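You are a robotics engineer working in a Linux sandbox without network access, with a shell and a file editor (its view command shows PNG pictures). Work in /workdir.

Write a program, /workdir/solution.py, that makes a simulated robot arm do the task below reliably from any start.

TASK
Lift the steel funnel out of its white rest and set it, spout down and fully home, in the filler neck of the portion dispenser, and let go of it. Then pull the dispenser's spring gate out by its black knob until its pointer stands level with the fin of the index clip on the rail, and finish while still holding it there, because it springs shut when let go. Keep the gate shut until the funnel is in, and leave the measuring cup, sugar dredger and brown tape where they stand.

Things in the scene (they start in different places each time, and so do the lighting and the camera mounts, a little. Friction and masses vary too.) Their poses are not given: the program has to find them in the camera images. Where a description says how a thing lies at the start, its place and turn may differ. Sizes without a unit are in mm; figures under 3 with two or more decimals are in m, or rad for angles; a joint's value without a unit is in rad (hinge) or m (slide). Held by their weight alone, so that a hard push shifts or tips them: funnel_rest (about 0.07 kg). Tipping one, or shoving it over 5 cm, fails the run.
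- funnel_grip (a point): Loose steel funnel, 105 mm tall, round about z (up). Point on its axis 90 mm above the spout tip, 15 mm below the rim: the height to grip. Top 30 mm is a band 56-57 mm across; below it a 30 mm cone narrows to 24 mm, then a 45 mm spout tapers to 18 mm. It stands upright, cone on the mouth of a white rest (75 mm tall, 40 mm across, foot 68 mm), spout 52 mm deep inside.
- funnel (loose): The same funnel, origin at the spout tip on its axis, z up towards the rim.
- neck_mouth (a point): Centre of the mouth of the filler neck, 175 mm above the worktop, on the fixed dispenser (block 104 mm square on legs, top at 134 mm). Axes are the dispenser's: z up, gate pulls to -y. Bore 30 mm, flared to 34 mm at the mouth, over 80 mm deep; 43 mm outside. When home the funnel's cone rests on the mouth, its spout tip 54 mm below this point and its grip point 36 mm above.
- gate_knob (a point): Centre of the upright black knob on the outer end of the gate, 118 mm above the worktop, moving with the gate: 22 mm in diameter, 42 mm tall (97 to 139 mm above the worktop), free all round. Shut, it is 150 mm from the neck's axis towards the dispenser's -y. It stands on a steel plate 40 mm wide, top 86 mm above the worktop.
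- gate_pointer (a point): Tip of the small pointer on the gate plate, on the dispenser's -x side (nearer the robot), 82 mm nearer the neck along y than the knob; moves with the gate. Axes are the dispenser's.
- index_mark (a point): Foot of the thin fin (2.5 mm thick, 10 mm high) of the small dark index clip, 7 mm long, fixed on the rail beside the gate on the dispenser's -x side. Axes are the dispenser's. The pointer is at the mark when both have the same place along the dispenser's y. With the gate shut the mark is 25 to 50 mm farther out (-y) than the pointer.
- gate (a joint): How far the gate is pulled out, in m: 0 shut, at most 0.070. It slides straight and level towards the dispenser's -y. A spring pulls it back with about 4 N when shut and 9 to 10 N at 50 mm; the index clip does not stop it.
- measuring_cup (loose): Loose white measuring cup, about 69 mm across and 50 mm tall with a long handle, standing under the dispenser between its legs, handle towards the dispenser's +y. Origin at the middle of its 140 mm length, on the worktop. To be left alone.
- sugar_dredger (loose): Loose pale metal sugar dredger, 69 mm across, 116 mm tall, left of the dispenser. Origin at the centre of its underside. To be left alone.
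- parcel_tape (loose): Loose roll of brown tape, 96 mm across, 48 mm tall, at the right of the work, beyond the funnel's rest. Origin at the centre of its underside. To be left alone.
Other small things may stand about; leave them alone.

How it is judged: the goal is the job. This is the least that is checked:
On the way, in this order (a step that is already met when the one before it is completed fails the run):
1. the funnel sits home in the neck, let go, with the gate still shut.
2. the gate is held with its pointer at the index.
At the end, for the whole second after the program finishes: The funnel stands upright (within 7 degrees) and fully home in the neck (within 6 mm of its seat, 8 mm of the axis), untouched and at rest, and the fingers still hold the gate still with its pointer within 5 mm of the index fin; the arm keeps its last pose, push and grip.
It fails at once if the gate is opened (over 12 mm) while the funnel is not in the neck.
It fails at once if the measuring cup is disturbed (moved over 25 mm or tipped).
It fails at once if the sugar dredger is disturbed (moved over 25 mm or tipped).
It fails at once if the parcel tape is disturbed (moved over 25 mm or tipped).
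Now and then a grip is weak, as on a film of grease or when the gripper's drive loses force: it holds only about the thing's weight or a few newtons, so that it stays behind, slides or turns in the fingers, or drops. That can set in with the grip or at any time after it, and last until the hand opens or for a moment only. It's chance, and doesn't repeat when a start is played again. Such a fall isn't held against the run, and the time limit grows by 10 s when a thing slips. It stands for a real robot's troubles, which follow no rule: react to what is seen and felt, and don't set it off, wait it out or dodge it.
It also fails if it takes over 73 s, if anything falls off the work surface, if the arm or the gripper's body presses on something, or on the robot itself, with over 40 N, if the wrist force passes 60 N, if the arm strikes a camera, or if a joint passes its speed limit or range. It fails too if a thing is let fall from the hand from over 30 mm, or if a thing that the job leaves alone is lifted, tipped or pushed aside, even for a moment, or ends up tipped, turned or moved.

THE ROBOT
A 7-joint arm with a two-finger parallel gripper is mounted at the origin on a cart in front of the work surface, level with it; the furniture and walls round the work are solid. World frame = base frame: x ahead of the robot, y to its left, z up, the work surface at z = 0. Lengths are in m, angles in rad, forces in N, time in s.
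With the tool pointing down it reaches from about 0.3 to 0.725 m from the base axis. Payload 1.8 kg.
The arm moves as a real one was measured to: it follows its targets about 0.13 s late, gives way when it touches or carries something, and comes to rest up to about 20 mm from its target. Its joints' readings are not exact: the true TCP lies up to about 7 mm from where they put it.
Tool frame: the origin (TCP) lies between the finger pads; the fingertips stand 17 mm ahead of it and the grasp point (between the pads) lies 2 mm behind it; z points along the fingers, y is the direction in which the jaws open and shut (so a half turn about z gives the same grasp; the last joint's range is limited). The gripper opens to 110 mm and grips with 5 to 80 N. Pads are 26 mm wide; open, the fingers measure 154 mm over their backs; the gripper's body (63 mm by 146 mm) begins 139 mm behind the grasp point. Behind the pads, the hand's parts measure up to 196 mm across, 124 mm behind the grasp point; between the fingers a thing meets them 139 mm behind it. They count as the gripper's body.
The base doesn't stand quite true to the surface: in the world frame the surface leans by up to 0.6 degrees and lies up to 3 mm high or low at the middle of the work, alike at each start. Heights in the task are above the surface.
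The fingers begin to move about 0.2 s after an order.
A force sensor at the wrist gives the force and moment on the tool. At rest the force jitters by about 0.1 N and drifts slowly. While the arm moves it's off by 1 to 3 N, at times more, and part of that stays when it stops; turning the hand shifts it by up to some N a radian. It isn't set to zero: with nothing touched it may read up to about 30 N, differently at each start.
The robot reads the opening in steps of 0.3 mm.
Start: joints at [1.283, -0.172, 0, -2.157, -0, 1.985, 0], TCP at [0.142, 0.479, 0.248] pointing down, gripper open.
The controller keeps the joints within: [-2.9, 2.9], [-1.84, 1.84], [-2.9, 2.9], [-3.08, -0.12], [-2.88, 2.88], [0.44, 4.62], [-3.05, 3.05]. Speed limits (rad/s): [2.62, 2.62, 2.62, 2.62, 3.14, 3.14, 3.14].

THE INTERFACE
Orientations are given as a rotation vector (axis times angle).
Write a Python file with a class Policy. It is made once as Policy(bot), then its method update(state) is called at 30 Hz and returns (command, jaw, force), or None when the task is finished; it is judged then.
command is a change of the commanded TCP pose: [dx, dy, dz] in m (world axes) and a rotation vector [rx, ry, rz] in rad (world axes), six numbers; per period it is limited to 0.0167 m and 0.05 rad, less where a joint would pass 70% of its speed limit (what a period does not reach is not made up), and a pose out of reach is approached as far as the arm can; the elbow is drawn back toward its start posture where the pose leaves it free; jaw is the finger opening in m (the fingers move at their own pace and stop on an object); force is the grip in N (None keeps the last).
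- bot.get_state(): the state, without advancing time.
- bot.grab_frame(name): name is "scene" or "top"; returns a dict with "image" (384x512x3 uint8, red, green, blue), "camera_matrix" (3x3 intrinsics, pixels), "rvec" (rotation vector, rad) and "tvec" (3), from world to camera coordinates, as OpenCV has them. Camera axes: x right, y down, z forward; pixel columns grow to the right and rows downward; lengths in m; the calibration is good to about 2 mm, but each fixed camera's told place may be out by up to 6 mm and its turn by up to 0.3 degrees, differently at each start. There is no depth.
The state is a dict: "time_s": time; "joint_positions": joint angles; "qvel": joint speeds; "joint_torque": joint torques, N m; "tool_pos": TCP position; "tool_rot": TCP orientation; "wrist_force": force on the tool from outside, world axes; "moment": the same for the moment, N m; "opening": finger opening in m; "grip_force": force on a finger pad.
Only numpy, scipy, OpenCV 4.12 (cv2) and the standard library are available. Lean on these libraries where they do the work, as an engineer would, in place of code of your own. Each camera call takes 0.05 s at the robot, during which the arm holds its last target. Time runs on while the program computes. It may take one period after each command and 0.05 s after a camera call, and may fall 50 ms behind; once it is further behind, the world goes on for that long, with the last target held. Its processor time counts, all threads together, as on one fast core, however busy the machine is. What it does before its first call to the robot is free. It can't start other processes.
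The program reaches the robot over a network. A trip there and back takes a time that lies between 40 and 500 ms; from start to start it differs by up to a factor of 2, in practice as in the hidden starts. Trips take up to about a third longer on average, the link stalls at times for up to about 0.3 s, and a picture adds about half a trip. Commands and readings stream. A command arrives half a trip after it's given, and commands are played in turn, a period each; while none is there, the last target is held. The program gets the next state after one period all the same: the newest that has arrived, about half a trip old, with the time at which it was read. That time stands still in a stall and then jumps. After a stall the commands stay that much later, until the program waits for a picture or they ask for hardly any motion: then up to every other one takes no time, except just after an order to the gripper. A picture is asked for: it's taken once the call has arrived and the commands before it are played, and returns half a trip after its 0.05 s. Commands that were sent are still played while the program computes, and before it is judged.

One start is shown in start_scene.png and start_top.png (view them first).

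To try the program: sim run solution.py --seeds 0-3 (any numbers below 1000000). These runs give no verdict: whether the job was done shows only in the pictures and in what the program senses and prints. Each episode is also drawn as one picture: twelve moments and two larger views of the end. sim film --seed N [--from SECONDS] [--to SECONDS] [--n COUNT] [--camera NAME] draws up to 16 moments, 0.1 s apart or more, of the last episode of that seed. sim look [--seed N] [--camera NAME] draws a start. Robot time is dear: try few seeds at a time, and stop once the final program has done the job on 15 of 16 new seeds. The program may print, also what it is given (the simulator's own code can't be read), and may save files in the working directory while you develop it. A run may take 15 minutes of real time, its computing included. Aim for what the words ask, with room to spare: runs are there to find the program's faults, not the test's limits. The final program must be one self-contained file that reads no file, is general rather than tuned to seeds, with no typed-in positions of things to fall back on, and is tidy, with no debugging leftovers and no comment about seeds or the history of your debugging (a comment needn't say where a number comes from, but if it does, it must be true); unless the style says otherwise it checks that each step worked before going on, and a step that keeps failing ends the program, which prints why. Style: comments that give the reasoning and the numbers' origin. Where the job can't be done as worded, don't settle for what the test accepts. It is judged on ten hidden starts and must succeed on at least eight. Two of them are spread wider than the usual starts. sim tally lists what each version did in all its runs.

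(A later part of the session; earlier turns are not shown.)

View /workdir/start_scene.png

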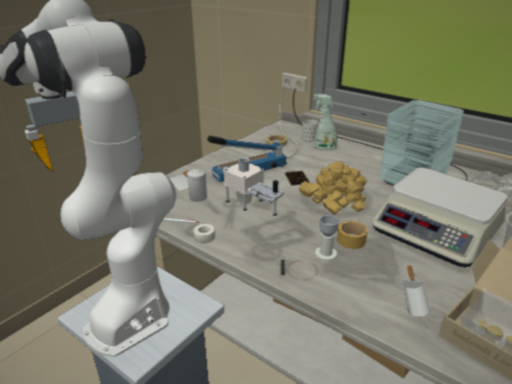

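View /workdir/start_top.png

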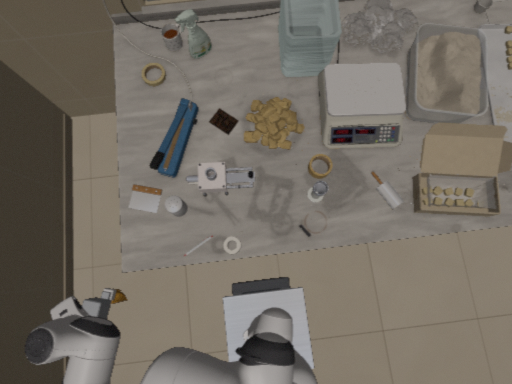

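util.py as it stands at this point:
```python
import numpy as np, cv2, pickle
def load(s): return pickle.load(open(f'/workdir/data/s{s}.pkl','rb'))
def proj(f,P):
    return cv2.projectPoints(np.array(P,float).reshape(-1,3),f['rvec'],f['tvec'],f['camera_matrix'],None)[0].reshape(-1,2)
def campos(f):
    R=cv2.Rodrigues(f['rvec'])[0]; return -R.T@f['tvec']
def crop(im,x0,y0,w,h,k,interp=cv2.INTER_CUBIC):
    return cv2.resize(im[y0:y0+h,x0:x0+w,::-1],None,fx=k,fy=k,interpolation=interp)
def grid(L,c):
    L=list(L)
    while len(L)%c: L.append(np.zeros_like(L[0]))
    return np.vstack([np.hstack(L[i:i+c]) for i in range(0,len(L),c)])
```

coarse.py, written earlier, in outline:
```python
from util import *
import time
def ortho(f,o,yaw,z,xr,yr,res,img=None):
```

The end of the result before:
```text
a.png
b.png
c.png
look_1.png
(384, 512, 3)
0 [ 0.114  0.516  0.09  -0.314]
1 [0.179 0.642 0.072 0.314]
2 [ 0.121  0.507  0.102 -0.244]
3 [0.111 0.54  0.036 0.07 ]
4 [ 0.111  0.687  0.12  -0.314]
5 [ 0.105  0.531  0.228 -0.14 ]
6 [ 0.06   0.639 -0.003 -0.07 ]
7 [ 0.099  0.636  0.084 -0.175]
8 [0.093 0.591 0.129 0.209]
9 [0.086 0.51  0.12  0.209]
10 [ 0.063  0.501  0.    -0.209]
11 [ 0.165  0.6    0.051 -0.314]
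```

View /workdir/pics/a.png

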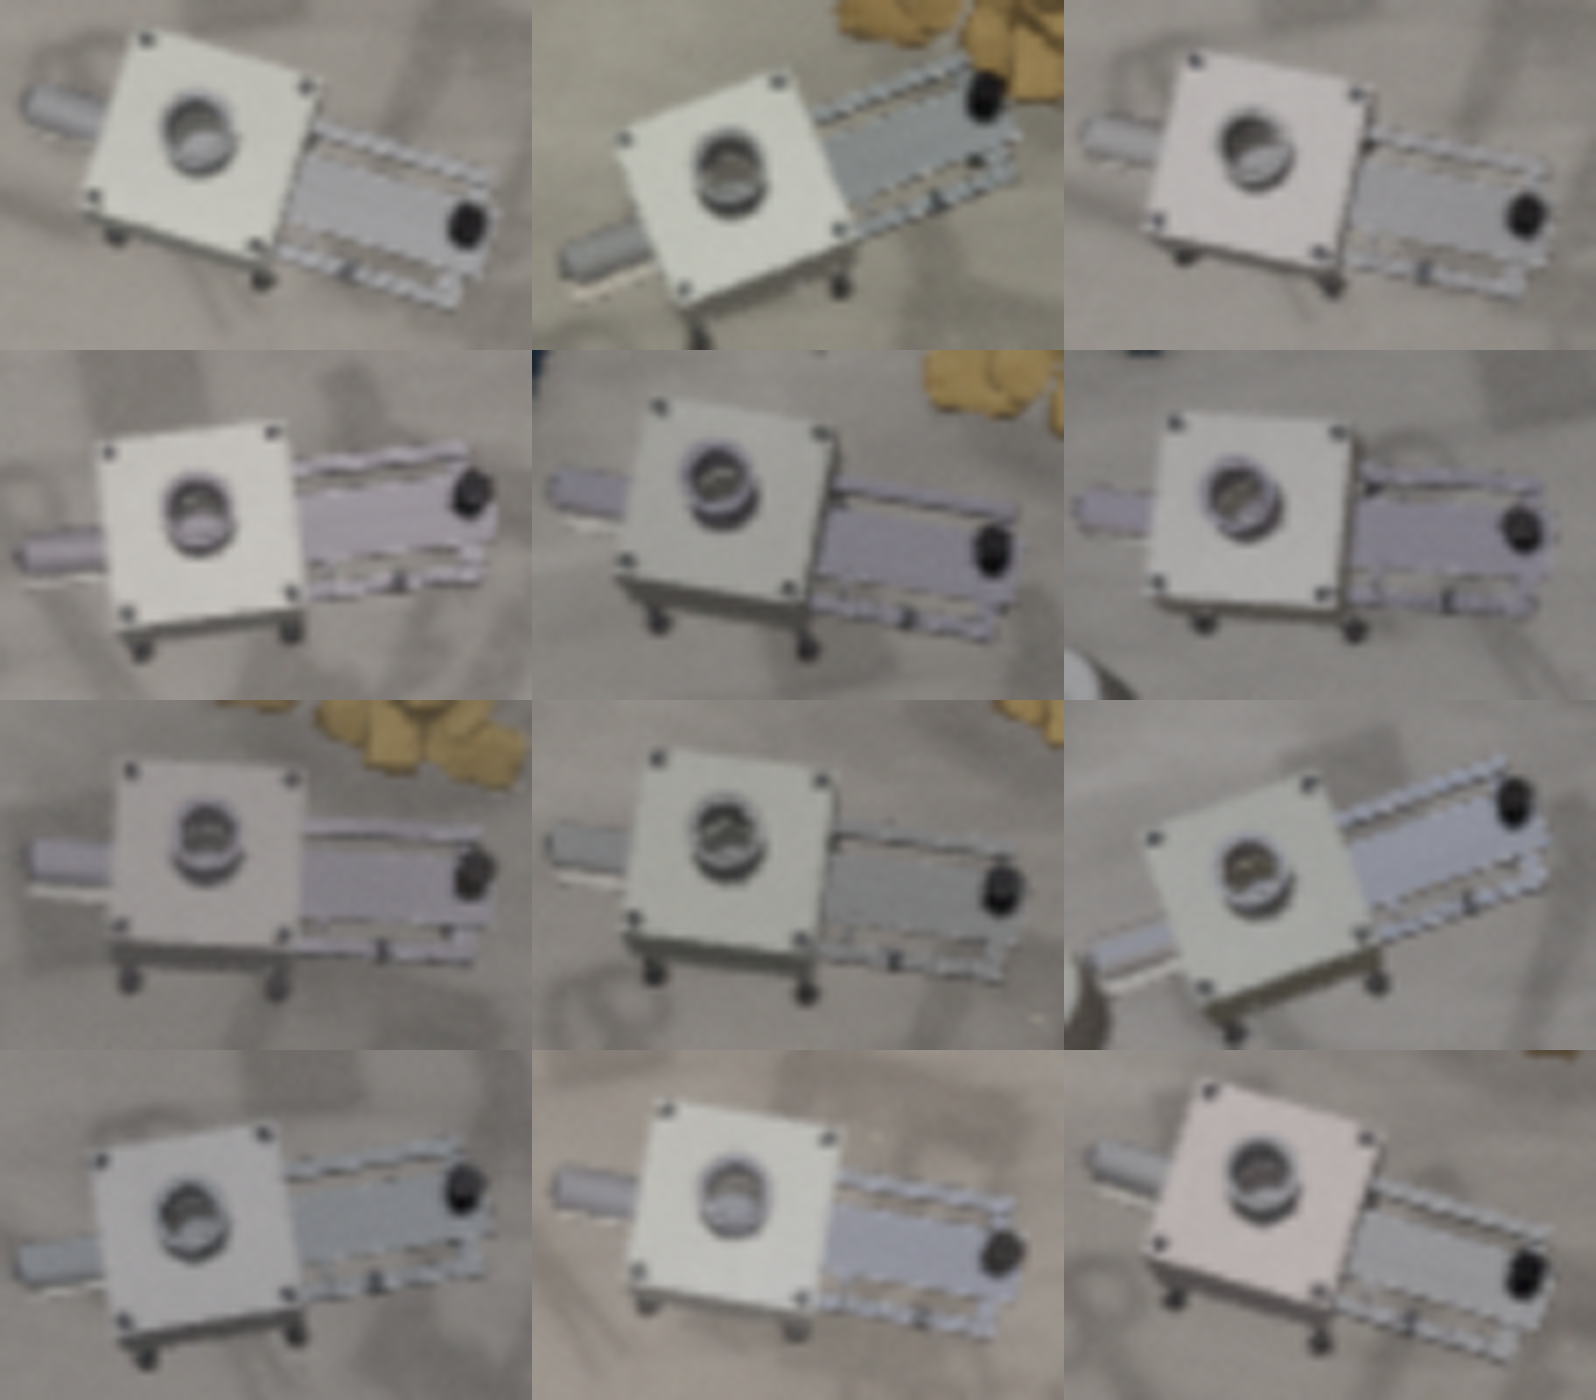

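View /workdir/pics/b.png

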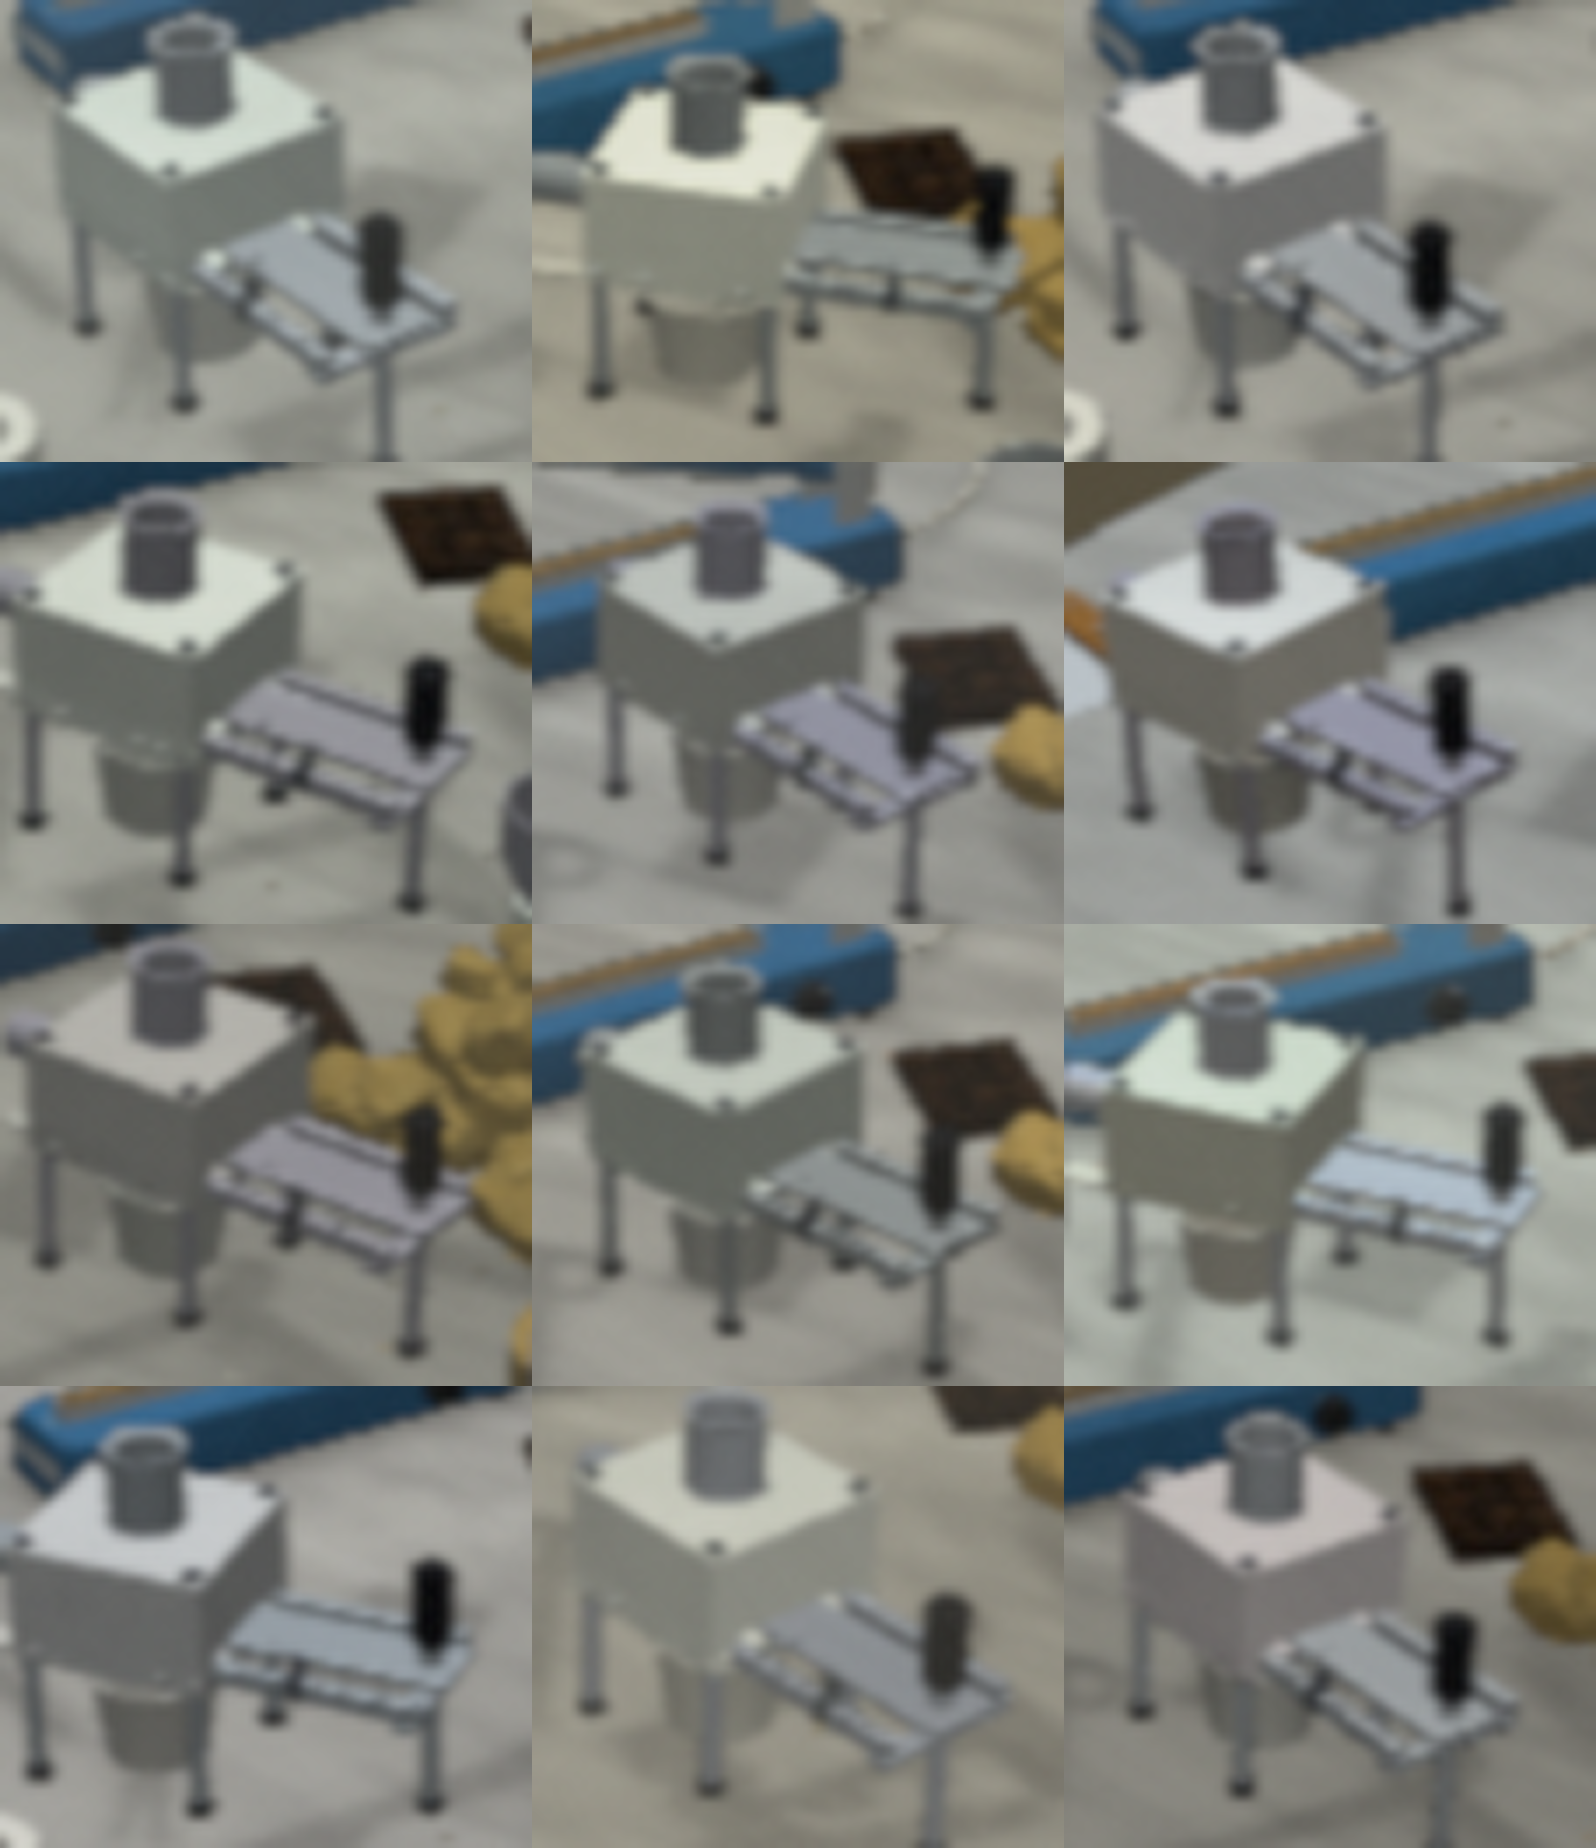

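```bash
cd /workdir; cat > vis.py <<'E'
import numpy as np, cv2
from scipy.spatial.transform import Rotation
cv2.setNumThreads(1)
SUPER=5; BLUR=0.7
class View:
    def __init__(s,f):
        s.image=f['image'].astype(np.float32); s.K=np.array(f['camera_matrix']); s.R=cv2.Rodrigues(np.array(f['rvec']))[0]; s.t=np.array(f['tvec'])
        s.eye=-s.R.T@s.t
    def project(s,P):
        q=(np.asarray(P)@s.R.T+s.t)@s.K.T; return q[...,:2]/q[...,2:]
A=np.linspace(0,2*np.pi,24,endpoint=False); CIRCLE=np.stack([np.cos(A),np.sin(A),0*A],1)
def disc(r,z,x=0,y=0): return CIRCLE*r+(x,y,z)
def frustum(r0,z0,r1,z1,x=0,y=0): return np.vstack([disc(r0,z0,x,y),disc(r1,z1,x,y)])
def box(xs,ys,zs): return np.array([(x,y,z) for x in xs for y in ys for z in zs],float)
def placed(parts,o,rv):
    R=cv2.Rodrigues(np.array(rv,float))[0].T*1e-3
    return [(l,p@R+o) for l,p in parts]
class Patch:
    def __init__(s,view,parts,margin=7,blur=BLUR):
        s.view=view; s.blur=blur
        uv=view.project(np.vstack([p for _,p in parts]))
        s.lo=np.maximum(uv.min(0).astype(int)-margin,0); hi=np.minimum(uv.max(0).astype(int)+margin+1,view.image.shape[1::-1])
        s.win=np.s_[s.lo[1]:hi[1],s.lo[0]:hi[0]]; s.image=view.image[s.win]; s.h,s.w=s.image.shape[:2]
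        s.labels={l:i+1 for i,l in enumerate(dict.fromkeys(l for l,_ in parts))}; s.n=len(s.labels)+1
        s.bins=np.kron(np.arange(s.h*s.w).reshape(s.h,s.w)*s.n,np.ones((SUPER,SUPER),int))
    def cover(s,parts):
        c=np.zeros(s.bins.shape,np.uint8)
        for l,p in parts:
            uv=((s.view.project(p)-s.lo+.5)*SUPER-.5)*16
            cv2.fillConvexPoly(c,cv2.convexHull(np.rint(uv).astype(np.int32)),s.labels[l],shift=4)
        c=np.bincount((s.bins+c).ravel(),minlength=s.h*s.w*s.n).astype(np.float32)/SUPER**2
        return cv2.GaussianBlur(c.reshape(s.h,s.w,s.n),(0,0),s.blur).reshape(-1,s.n)
    def backdrop(s,c):
        m=(c[:,0]>.97).astype(np.float32).reshape(s.h,s.w,1)
        st=np.dstack([s.image*m,m])
        b=st+.01*cv2.GaussianBlur(st,(0,0),1.2)+1e-5*cv2.GaussianBlur(st,(0,0),4)
        return (b[...,:3]/(b[...,3:]+1e-12)).reshape(-1,3)
    def lin(s,model,p,steps,bg=None):
        c=s.cover(model(p))
        if bg is None: bg=s.backdrop(c)
        y=s.image.reshape(-1,3)-c[:,:1]*bg; w=np.ones((len(y),1),np.float32); C=c[:,1:]
        for _ in range(2):
            col=np.linalg.solve((C*w).T@C+1e-3*np.eye(s.n-1),(C*w).T@y).clip(0,255).astype(np.float32)
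            r=y-C@col; w=1/(1+(r*r).mean(1,keepdims=True)/15**2)
        J=[]
        for d in np.diag(steps):
            dc=(s.cover(model(p+d))-s.cover(model(p-d)))/2
            J.append((dc[:,1:]@col+dc[:,:1]*bg)*np.sqrt(w))
        s.r=r; s.col=col; s.c=c
        return np.reshape(J,(len(steps),-1)).astype(float),(r*np.sqrt(w)).ravel()
    def fit(s,model,p,steps,n=8,bg=None):
        p=np.array(p,float)
        for i in range(n):
            J,r=s.lin(model,p,steps,bg); d=np.linalg.solve(J@J.T+np.eye(len(p)),J@r); p+=d*steps
            if abs(d).max()<.05: break
        return p
    def show(s,size=(90,90),k=4):
        o=[]
        for im in (s.image,s.image-s.r.reshape(s.image.shape),128+3*s.r.reshape(s.image.shape)):
            z=np.zeros((*size,3),np.uint8); im=im[:size[0],:size[1],::-1].clip(0,255); z[:im.shape[0],:im.shape[1]]=im
            o.append(cv2.resize(z,None,fx=k,fy=k,interpolation=cv2.INTER_CUBIC))
        return np.hstack(o)
E
cat > learn.py <<'E'
from util import *; from vis import *
import sys,time
G=dict(leg=43,legr=4,footr=8,footh=4,y5=-145,bot=72,rin=29,rout=39,rtop=80,rbot=74,rend=-155,bar=-140,pend=-164,pbot=81,pw=20,screw=43,screwr=4,screwh=137,neckr=20,lipr=23,lipz=171,half=52,hr=11,hz=100,hy=103,cin=28,cout=41,ctop=84,cbot=72,cl=3.5,fin=1.25,fx0=29,fx1=40,knobr=11,stem=5,ptr=29,cupr0=25,cupr1=33)
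def disp(g,mark,gate=0):
    g=type('G',(),g); P=[]
    def leg(x,y): return [('foot',frustum(g.footr,0,g.footr,g.footh,x,y)),('leg',frustum(g.legr,g.footh,g.legr,74,x,y))]
    def slab(xs,ys,z0,z1,a='edge',b='steel'): return [(a,box(xs,ys,(z0,z1))),(b,box(xs,ys,(z1,)))]
    h=(-g.half,g.half); y=-68-mark
    P+=leg(g.leg,g.leg)+leg(g.leg,-g.leg)+[('cup',frustum(g.cupr0,0,g.cupr1,50))]+leg(-g.leg,g.leg)+leg(-g.leg,-g.leg)+leg(0,g.y5)
    P+=[('spring',frustum(g.hr,52,g.hr,g.hy,0,g.hz)[:,[0,2,1]])]
    P+=[('front',box(h,h,(g.bot,134))),('side',box(h[:1],h,(g.bot,134)))]
    P+=slab((g.rin,g.rout),(-52,g.rend),g.rbot,g.rtop)+slab((-g.rout,-g.rin),(-52,g.rend),g.rbot,g.rtop)+slab((-g.rout,g.rout),(g.bar,g.rend),g.rbot,g.rtop)
    P+=slab((-g.pw,g.pw),(-52,g.pend-gate),g.pbot,86)
    P+=slab((-g.cin,-g.cout),(y-g.cl,y+g.cl),g.cbot,g.ctop,'clip','cliptop')+slab((-g.fx0,-g.fx1),(y-g.fin,y+g.fin),g.ctop,g.ctop+10,'clip','cliptop')
    P+=[('leg',frustum(g.stem,86,g.stem,97,0,-150-gate)),('knob',frustum(g.knobr,97,g.knobr,139,0,-150-gate)),('knobtop',disc(g.knobr,139,0,-150-gate))]
    P+=[('top',box(h,h,(134,)))]
    for a in (-g.screw,g.screw):
        for b in (-g.screw,g.screw): P+=[('screw',frustum(g.screwr,134,g.screwr,g.screwh,a,b))]
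    P+=[('neck',frustum(g.neckr,134,g.neckr,175)),('lip',disc(g.lipr,175)),('bore',disc(16,175))]
    return P
def mdl(g): return lambda p: placed(disp(g,p[3]*1e3),(p[0],p[1],0),(0,0,p[2]))
if __name__=='__main__':
    C=pickle.load(open('data/coarse.pkl','rb')); V={};Pp={}
    st=np.array([.001,.001,.01,.001])
    for s in range(12):
        d=load(s); p=[*C[s],.037]
        for n in ('top','scene'):
            v=View(d[n][0]); pa=Patch(v,mdl(G)(p)); t=time.time(); p=pa.fit(mdl(G),p,st,20); V[s,n]=pa; Pp[s,n]=p
    keys=list(G)
    for it in range(8):
        H=np.eye(len(keys))*3000; b=np.zeros(len(keys)); e=0
        for k,pa in V.items():
            m=lambda q: mdl(dict(zip(keys,q[4:])))(q[:4])
            J,r=pa.lin(m,np.r_[Pp[k],[G[x] for x in keys]],np.r_[st,[.7]*len(keys)])
            Js=J[4:]-J[4:]@J[:4].T@np.linalg.solve(J[:4]@J[:4].T+np.eye(4),J[:4]); H+=Js@Js.T; b+=Js@r; e+=r@r
        for x,dd in zip(keys,np.linalg.solve(H,b)): G[x]=round(float(G[x]+dd*.7*1.3),2)
        for k,pa in V.items(): Pp[k]=pa.fit(mdl(G),Pp[k],st,3)
        print(e)
    print(G)
    for s in range(12): print(s,(Pp[s,'top']*1e3).round(1),((Pp[s,'scene']-Pp[s,'top'])*1e3).round(1))
    for n in ('top','scene'):
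      for bl in (.5,.6,.7,.8,.9):
        e=[]
        for s in range(12):
            pa=V[s,n]; pa.blur=bl; J,r=pa.lin(mdl(G),Pp[s,n],st); e.append(int(r@r/1000))
        print(n,bl,e)
    for k,pa in V.items(): pa.blur=.7; pa.lin(mdl(G),Pp[k],st)
    pickle.dump((G,Pp),open('data/learn.pkl','wb'))
    cv2.imwrite('pics/a.png',grid([V[s,n].show((60 if n=='top' else 80,90),5) for s in (0,1) for n in ('top','scene')],1))
E
export OMP_NUM_THREADS=1; time python3 learn.py
```

View /workdir/pics/a.png

```text
5.263608e+06
3.8646145e+06
3.4858905e+06
3.4181608e+06
3.3917938e+06
3.3827892e+06
3.368246e+06
3.3664315e+06
{'leg': 45.05, 'legr': 3.99, 'footr': 6.34, 'footh': 6.87, 'y5': -150.19, 'bot': 71.73, 'rin': 31.75, 'rout': 40.13, 'rtop': 83.4, 'rbot': 72.91, 'rend': -158.48, 'bar': -145.8, 'pend': -165.4, 'pbot': 81.62, 'pw': 20.35, 'screw': 45.18, 'screwr': 4.22, 'screwh': 136.16, 'neckr': 18.85, 'lipr': 20.72, 'lipz': 171.0, 'half': 52.09, 'hr': 13.76, 'hz': 99.28, 'hy': 100.17, 'cin': 30.44, 'cout': 40.71, 'ctop': 84.15, 'cbot': 72.47, 'cl': 2.51, 'fin': 1.8, 'fx0': 28.05, 'fx1': 38.7, 'knobr': 9.22, 'stem': 4.91, 'ptr': 29.0, 'cupr0': 25.54, 'cupr1': 32.95}
0 [ 515.3   88.8 -291.9   25.4] [-0.3  0.5 -1.3 -2.7]
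1 [641.2  70.3 362.6  40.7] [ 8.3 -4.5 -1.1 -1.4]
2 [ 506.1  101.1 -237.1   31.7] [-6.6  5.2 -2.7 -4.2]
3 [538.8  35.1 109.5  39.7] [-2.7  5.   1.3 -2.9]
4 [ 682.8  121.7 -249.2   38.7] [-2.3 -2.7  5.3 -2.2]
5 [ 530.5  229.5 -101.5   38.7] [-6.1  0.7  2.9 -2.2]
6 [638.9  -3.6 -29.3  35.1] [11.3 14.1 -4.1 -1.9]
7 [ 633.6   84.6 -136.9   27.6] [  0.2  -2.5 -12.5  -2.1]
8 [588.4 129.4 250.9  41.3] [ 5.8 -1.4  1.6 -3. ]
9 [509.7 119.  244.5  26.5] [-4.7  6.5 -0.3 -1.7]
10 [ 5.013e+02 -4.000e-01 -2.003e+02  4.580e+01] [ 8.9  4.5  4.5 -2.3]
11 [ 599.5   51.2 -281.6   27.2] [-3.8 -3.2  0.2 -4.3]
top 0.5 [123, 123, 122, 130, 88, 106, 88, 95, 109, 101, 104, 118]
top 0.6 [122, 116, 116, 128, 81, 98, 84, 86, 104, 96, 98, 113]
top 0.7 [131, 125, 122, 140, 88, 102, 90, 91, 114, 102, 101, 123]
top 0.8 [147, 143, 137, 159, 102, 114, 100, 103, 129, 114, 111, 141]
top 0.9 [166, 164, 155, 180, 120, 130, 115, 119, 147, 128, 124, 163]
scene 0.5 [199, 229, 231, 267, 189, 244, 203, 206, 257, 259, 154, 172]
scene 0.6 [167, 200, 194, 224, 160, 206, 180, 172, 210, 217, 133, 141]
scene 0.7 [152, 191, 175, 207, 147, 187, 171, 155, 189, 197, 125, 127]
scene 0.8 [152, 198, 171, 208, 148, 183, 178, 153, 189, 199, 123, 127]
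scene 0.9 [165, 218, 178, 223, 164, 192, 188, 162, 203, 213, 129, 139]

real	0m27.279s
user	0m26.931s
sys	0m0.312s
```

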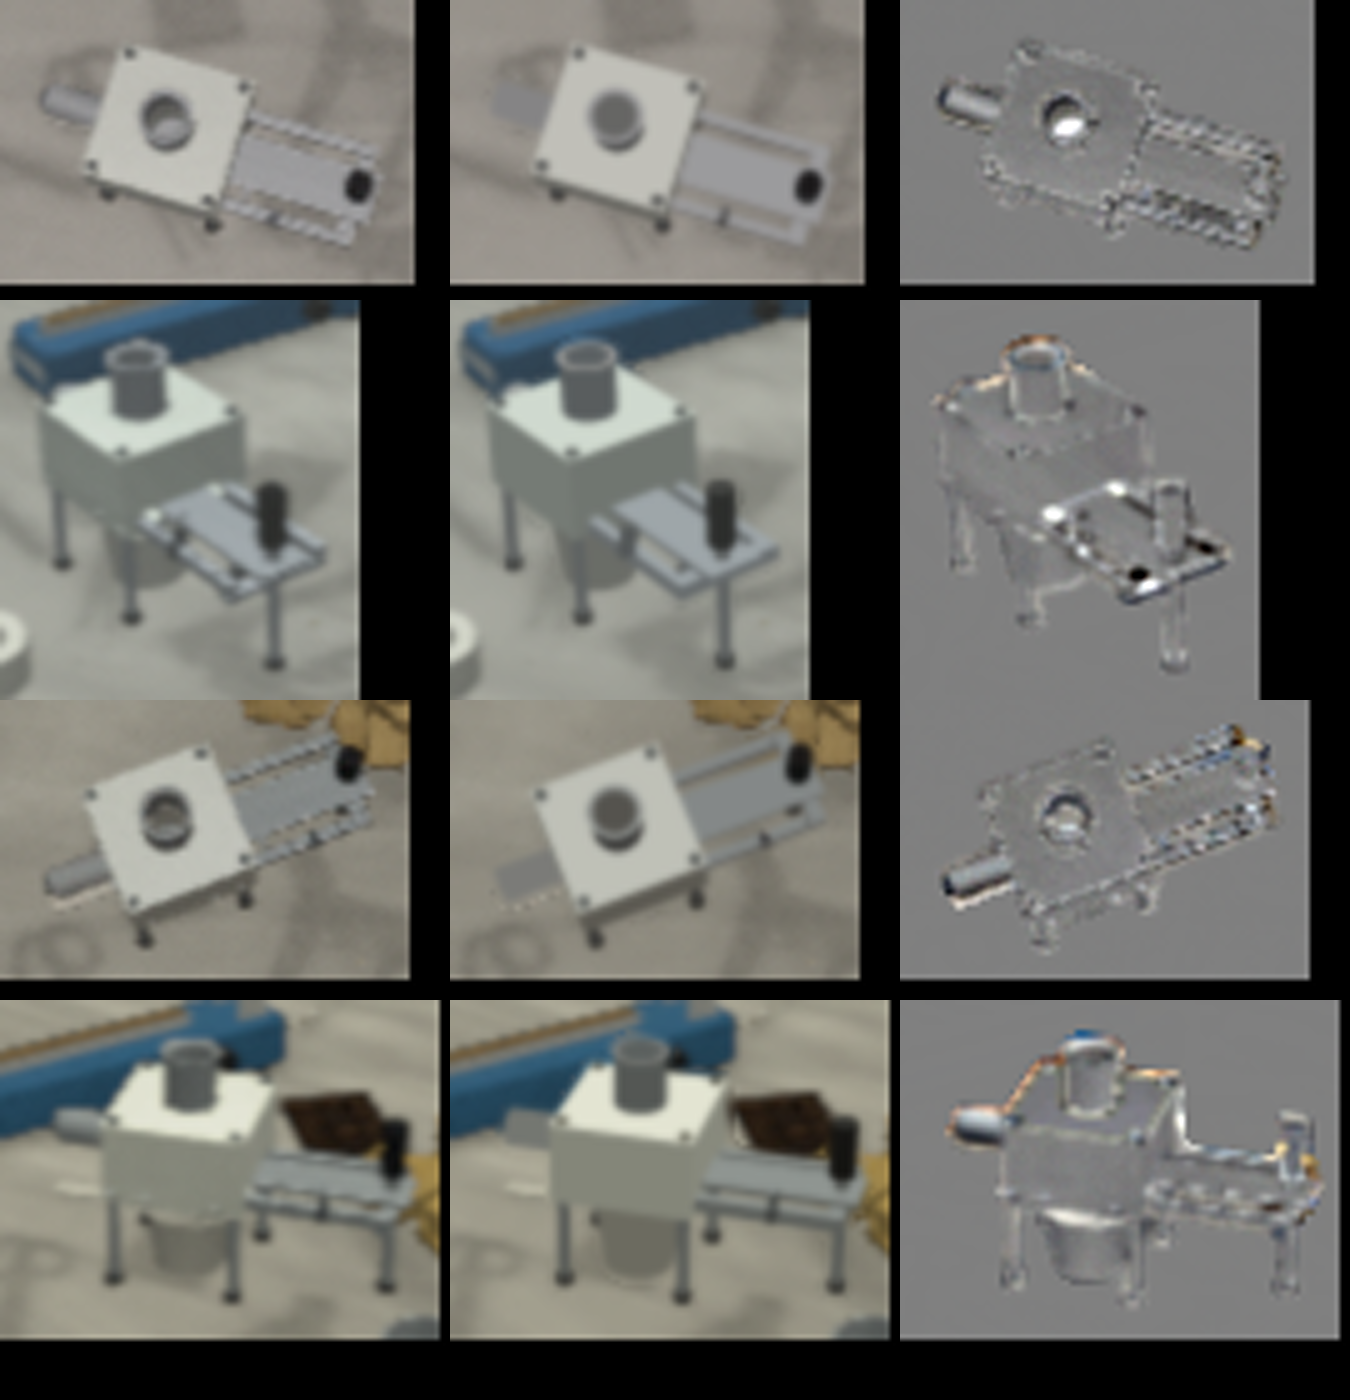

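```bash
cd /workdir; python3 -c "
from coarse import *
G,P=pickle.load(open('data/learn.pkl','rb'))
L=[]
for al in (0,1):
 for n in ('top','scene'):
  A=[]
  for s in range(12):
    p=P[s,n]; sh=-(P[s,'top'][3]-.04)*al
    o=p[:2]+sh*np.array([-np.sin(p[2]),np.cos(p[2])])
    A.append(ortho(load(s)[n][0],o,p[2],.084,(-.07,.07),(-.19,-.03),.00025)[0].astype(float))
  im=np.ascontiguousarray(((np.mean(A,0)-70)*2.5).clip(0,255).astype(np.uint8)[::-1,::-1,::-1])
  for k in range(0,640,40): cv2.line(im,(k,0),(k,10),(0,0,255)); cv2.putText(im,str(30+k//4),(k,22),0,.35,(0,0,255)); cv2.line(im,(0,k),(10,k),(0,0,255)); cv2.putText(im,str(70-k//4),(12,k),0,.35,(0,0,255))
  L.append(im)
cv2.imwrite('pics/a.png',grid(L,2))
"; sim film --seed 0 --n 2; sim look --seed 0 --camera x; ls pics
```

View /workdir/pics/a.png

```text
picture: /workdir/pics/part_0_0.png
a.png
b.png
c.png
look_1.png
part_0_0.png
refused: cameras: scene, top
```

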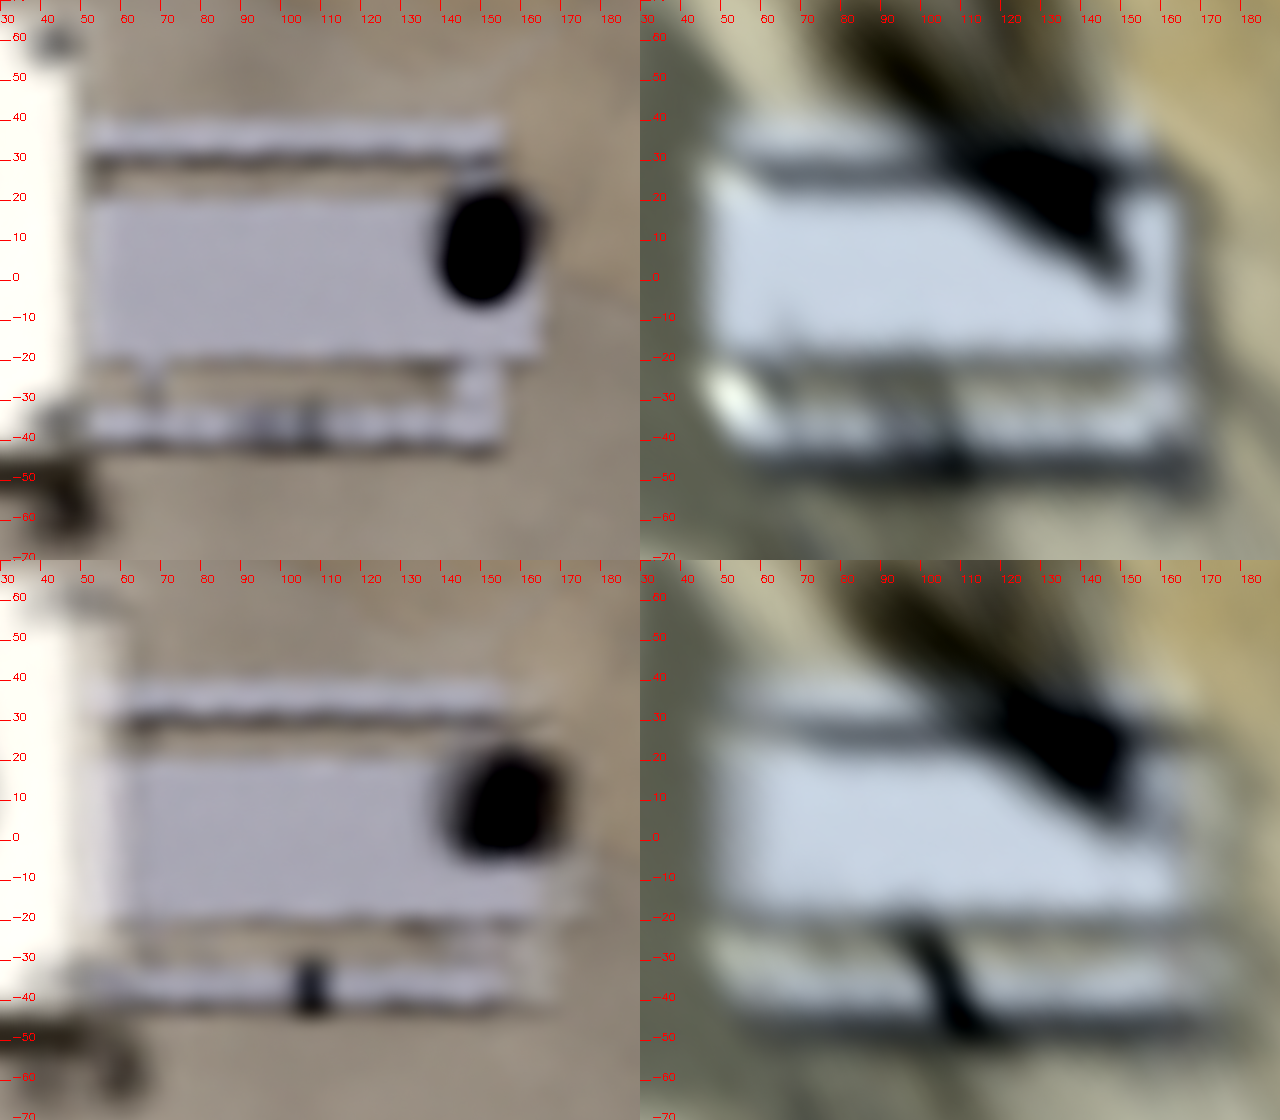

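```bash
cd /workdir; python3 - <<'E'
s=open('learn.py').read()
import re
s=re.sub(r"G=dict\(.*\n","G=dict(leg=45,legr=4,footr=7,footh=5,y5=-150,bot=72,rin=32,rout=40,rtop=83,rbot=74,rend=-156,bar=-144,barb=66,pend=-165,pbot=82,pw=20,screw=45,screwr=4,screwh=136,neckr=19,lipr=21,half=52,hr=11,hz=100,hy=103,cin=30,cout=42,ctop=85,cbot=74,cl=3.2,fin=1,fx0=31,fx1=40,knobr=10.5,stem=5,ptr=31,cupr0=25,cupr1=33,slot=28,slotz=80,sloty=-46)\n",s,1)
a=s.index("    P+=slab((g.rin"); b=s.index("    P+=slab((-g.cin")
s=s[:a]+"""    P+=[('top',box((-g.slot,g.slot),(-52,g.sloty),(g.slotz,)))]
    P+=slab((-g.rout,g.rout),(g.bar,g.rend),g.barb,g.rbot)+slab((g.rin,g.rout),(-52,g.rend),g.rbot,g.rtop)
    P+=slab((-g.pw,g.pw),(-50,g.pend-gate),g.pbot,86)+slab((-20,-g.ptr),(-66.5-gate,-69.5-gate),g.pbot,86)+slab((-g.rout,-g.rin),(-52,g.rend),g.rbot,g.rtop)
"""+s[b:]
s=s.replace("v=View(d[n][0]); pa=Patch(v,mdl(G)(p))","v=View(d[n][0]); v.image=(v.image/255)**float(sys.argv[1])*255; pa=Patch(v,mdl(G)(p),blur=.6 if n=='top' else .75)")
a=s.index("    for n in ('top','scene'):\n      for bl"); b=s.index("    pickle.dump((G")
s=s[:a]+s[b:]
s=s.replace("keys=list(G)","keys=[k for k in G if k not in ('cl','fin')]")
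open('learn.py','w').write(s)
E
export OMP_NUM_THREADS=1; python3 learn.py 2.2;python3 learn.py 1
```

View /workdir/pics/a.png

```text
<stdin>:3: DeprecationWarning: 'count' is passed as positional argument
Traceback (most recent call last):
  File "/workdir/learn.py", line 35, in <module>
    J,r=pa.lin(m,np.r_[Pp[k],[G[x] for x in keys]],np.r_[st,[.7]*len(keys)])
        ~~~~~~^^^^^^^^^^^^^^^^^^^^^^^^^^^^^^^^^^^^^^^^^^^^^^^^^^^^^^^^^^^^^^
  File "/workdir/vis.py", line 39, in lin
    c=s.cover(model(p))
              ~~~~~^^^
  File "/workdir/learn.py", line 34, in <lambda>
    m=lambda q: mdl(dict(zip(keys,q[4:])))(q[:4])
                ~~~~~~~~~~~~~~~~~~~~~~~~~~^^^^^^^
  File "/workdir/learn.py", line 22, in <lambda>
    def mdl(g): return lambda p: placed(disp(g,p[3]*1e3),(p[0],p[1],0),(0,0,p[2]))
                                        ~~~~^^^^^^^^^^^^
  File "/workdir/learn.py", line 15, in disp
    P+=slab((-g.cin,-g.cout),(y-g.cl,y+g.cl),g.cbot,g.ctop,'clip','cliptop')+slab((-g.fx0,-g.fx1),(y-g.fin,y+g.fin),g.ctop,g.ctop+10,'clip','cliptop')
                                ^^^^
AttributeError: type object 'G' has no attribute 'cl'
Traceback (most recent call last):
  File "/workdir/learn.py", line 35, in <module>
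    J,r=pa.lin(m,np.r_[Pp[k],[G[x] for x in keys]],np.r_[st,[.7]*len(keys)])
        ~~~~~~^^^^^^^^^^^^^^^^^^^^^^^^^^^^^^^^^^^^^^^^^^^^^^^^^^^^^^^^^^^^^^
  File "/workdir/vis.py", line 39, in lin
    c=s.cover(model(p))
              ~~~~~^^^
  File "/workdir/learn.py", line 34, in <lambda>
    m=lambda q: mdl(dict(zip(keys,q[4:])))(q[:4])
                ~~~~~~~~~~~~~~~~~~~~~~~~~~^^^^^^^
  File "/workdir/learn.py", line 22, in <lambda>
    def mdl(g): return lambda p: placed(disp(g,p[3]*1e3),(p[0],p[1],0),(0,0,p[2]))
                                        ~~~~^^^^^^^^^^^^
  File "/workdir/learn.py", line 15, in disp
    P+=slab((-g.cin,-g.cout),(y-g.cl,y+g.cl),g.cbot,g.ctop,'clip','cliptop')+slab((-g.fx0,-g.fx1),(y-g.fin,y+g.fin),g.ctop,g.ctop+10,'clip','cliptop')
                                ^^^^
AttributeError: type object 'G' has no attribute 'cl'
```

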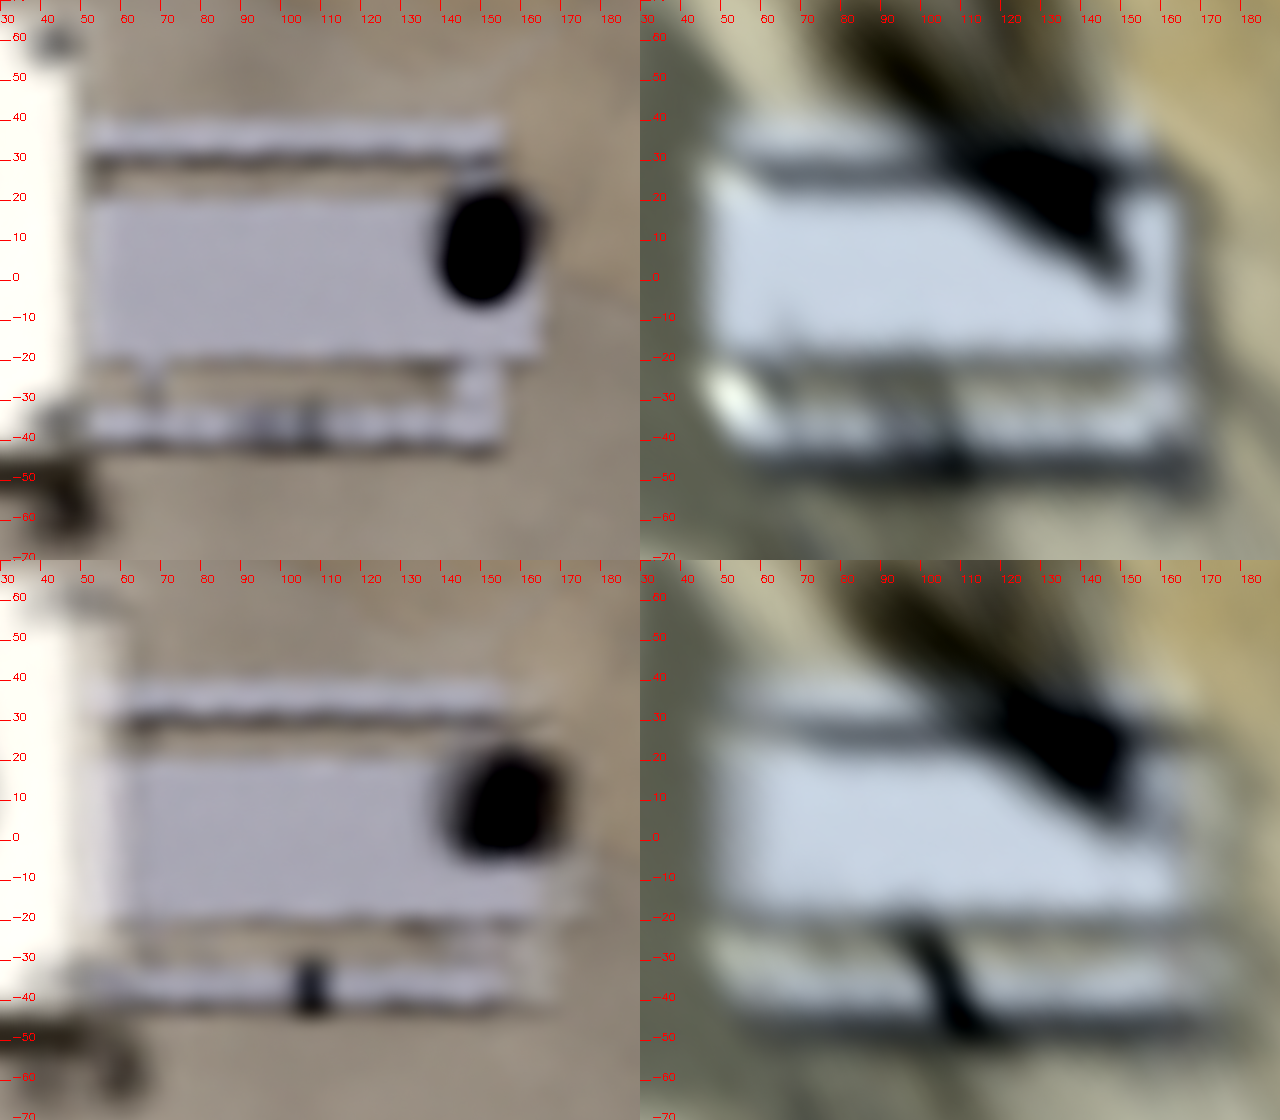

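```bash
cd /workdir; sed -i 's/mdl(dict(zip(keys,q\[4:\])))/mdl(G|dict(zip(keys,q[4:])))/' learn.py;export OMP_NUM_THREADS=1; python3 learn.py 2.2;python3 learn.py 1
```

View /workdir/pics/a.png

```text
3.0090138e+06
2.6674568e+06
2.6278695e+06
2.6125692e+06
2.604486e+06
2.5841405e+06
2.579147e+06
2.5705778e+06
{'leg': 45.04, 'legr': 4.56, 'footr': 7.19, 'footh': 6.61, 'y5': -150.42, 'bot': 70.56, 'rin': 32.2, 'rout': 39.75, 'rtop': 83.44, 'rbot': 73.27, 'rend': -156.31, 'bar': -144.97, 'barb': 68.17, 'pend': -165.28, 'pbot': 81.16, 'pw': 19.56, 'screw': 45.09, 'screwr': 4.67, 'screwh': 136.2, 'neckr': 19.74, 'lipr': 20.29, 'half': 51.63, 'hr': 13.24, 'hz': 98.09, 'hy': 101.16, 'cin': 31.23, 'cout': 42.11, 'ctop': 85.06, 'cbot': 73.89, 'cl': 3.2, 'fin': 1, 'fx0': 29.46, 'fx1': 39.81, 'knobr': 10.58, 'stem': 5.65, 'ptr': 29.63, 'cupr0': 26.12, 'cupr1': 33.33, 'slot': 29.81, 'slotz': 82.36, 'sloty': -50.23}
0 [ 515.4   88.9 -293.8   26.4] [-0.2  0.6 -1.1 -1.7]
1 [641.2  70.1 360.7  39.7] [ 8.1 -4.8 -2.  -0.4]
2 [ 505.9  101.2 -239.3   32. ] [-6.2  5.5 -3.3 -1.9]
3 [538.8  35.1 107.5  39.9] [-2.9  5.   2.1 -2.4]
4 [ 682.7  121.5 -251.8   39.1] [-2.4 -2.5  6.7 -1.1]
5 [ 530.4  229.3 -104.3   39.3] [-6.1  0.9  4.3 -0.9]
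6 [638.9  -3.6 -31.2  35. ] [11.6 14.2 -7.  -0.6]
7 [ 633.5   84.7 -141.9   27.8] [ 0.1 -2.5 -7.6 -0.7]
8 [588.3 129.2 247.9  40.8] [ 5.7 -1.2  2.4 -1.9]
9 [509.6 118.8 241.2  36.3] [-4.4  6.7 -2.7 12.6]
10 [ 5.012e+02 -5.000e-01 -2.016e+02  4.540e+01] [ 9.4  4.9  2.  -1.1]
11 [ 599.4   51.2 -283.4   27.2] [-3.7 -3.2  1.5 -1.6]
3.3877218e+06
3.1836648e+06
3.1301568e+06
3.099816e+06
3.0816552e+06
3.0737008e+06
3.0702602e+06
3.0634895e+06
{'leg': 45.06, 'legr': 3.88, 'footr': 6.34, 'footh': 6.6, 'y5': -150.25, 'bot': 71.67, 'rin': 31.87, 'rout': 40.11, 'rtop': 83.38, 'rbot': 73.58, 'rend': -156.4, 'bar': -144.91, 'barb': 68.61, 'pend': -165.49, 'pbot': 81.67, 'pw': 19.9, 'screw': 45.19, 'screwr': 4.23, 'screwh': 136.03, 'neckr': 18.92, 'lipr': 20.46, 'half': 52.05, 'hr': 13.72, 'hz': 99.12, 'hy': 100.36, 'cin': 32.34, 'cout': 41.57, 'ctop': 84.18, 'cbot': 73.94, 'cl': 3.2, 'fin': 1, 'fx0': 28.86, 'fx1': 39.63, 'knobr': 9.18, 'stem': 4.91, 'ptr': 29.47, 'cupr0': 25.55, 'cupr1': 32.93, 'slot': 29.84, 'slotz': 82.39, 'sloty': -49.67}
0 [ 515.3   88.9 -291.7   25.7] [-0.2  0.4 -3.2 -0.7]
1 [641.2  70.3 362.   39.9] [ 8.5 -4.4 -1.8 -0.4]
2 [ 506.   101.3 -237.1   31.9] [-6.4  5.3 -1.9 -2.8]
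3 [538.7  35.1 109.2  39.8] [-2.8  4.9  1.  -2.5]
4 [ 682.8  121.6 -250.8   39. ] [-2.3 -2.6  7.  -1.4]
5 [ 530.4  229.3 -102.4   39.1] [-6.   0.9  3.6 -1.1]
6 [638.8  -3.6 -30.1  35.1] [11.5 14.  -4.4 -1.1]
7 [ 633.6   84.7 -138.3   27.7] [  0.2  -2.5 -11.   -1.1]
8 [588.3 129.4 250.5  41. ] [ 5.9 -1.3  0.8 -2.2]
9 [509.7 118.9 242.9  35.7] [-4.6  6.5  1.6 12.6]
10 [ 5.012e+02 -4.000e-01 -2.006e+02  4.580e+01] [ 9.   4.5  3.5 -1.2]
11 [ 599.4   51.3 -282.7   27.3] [-3.7 -3.2  1.7 -2.6]
```

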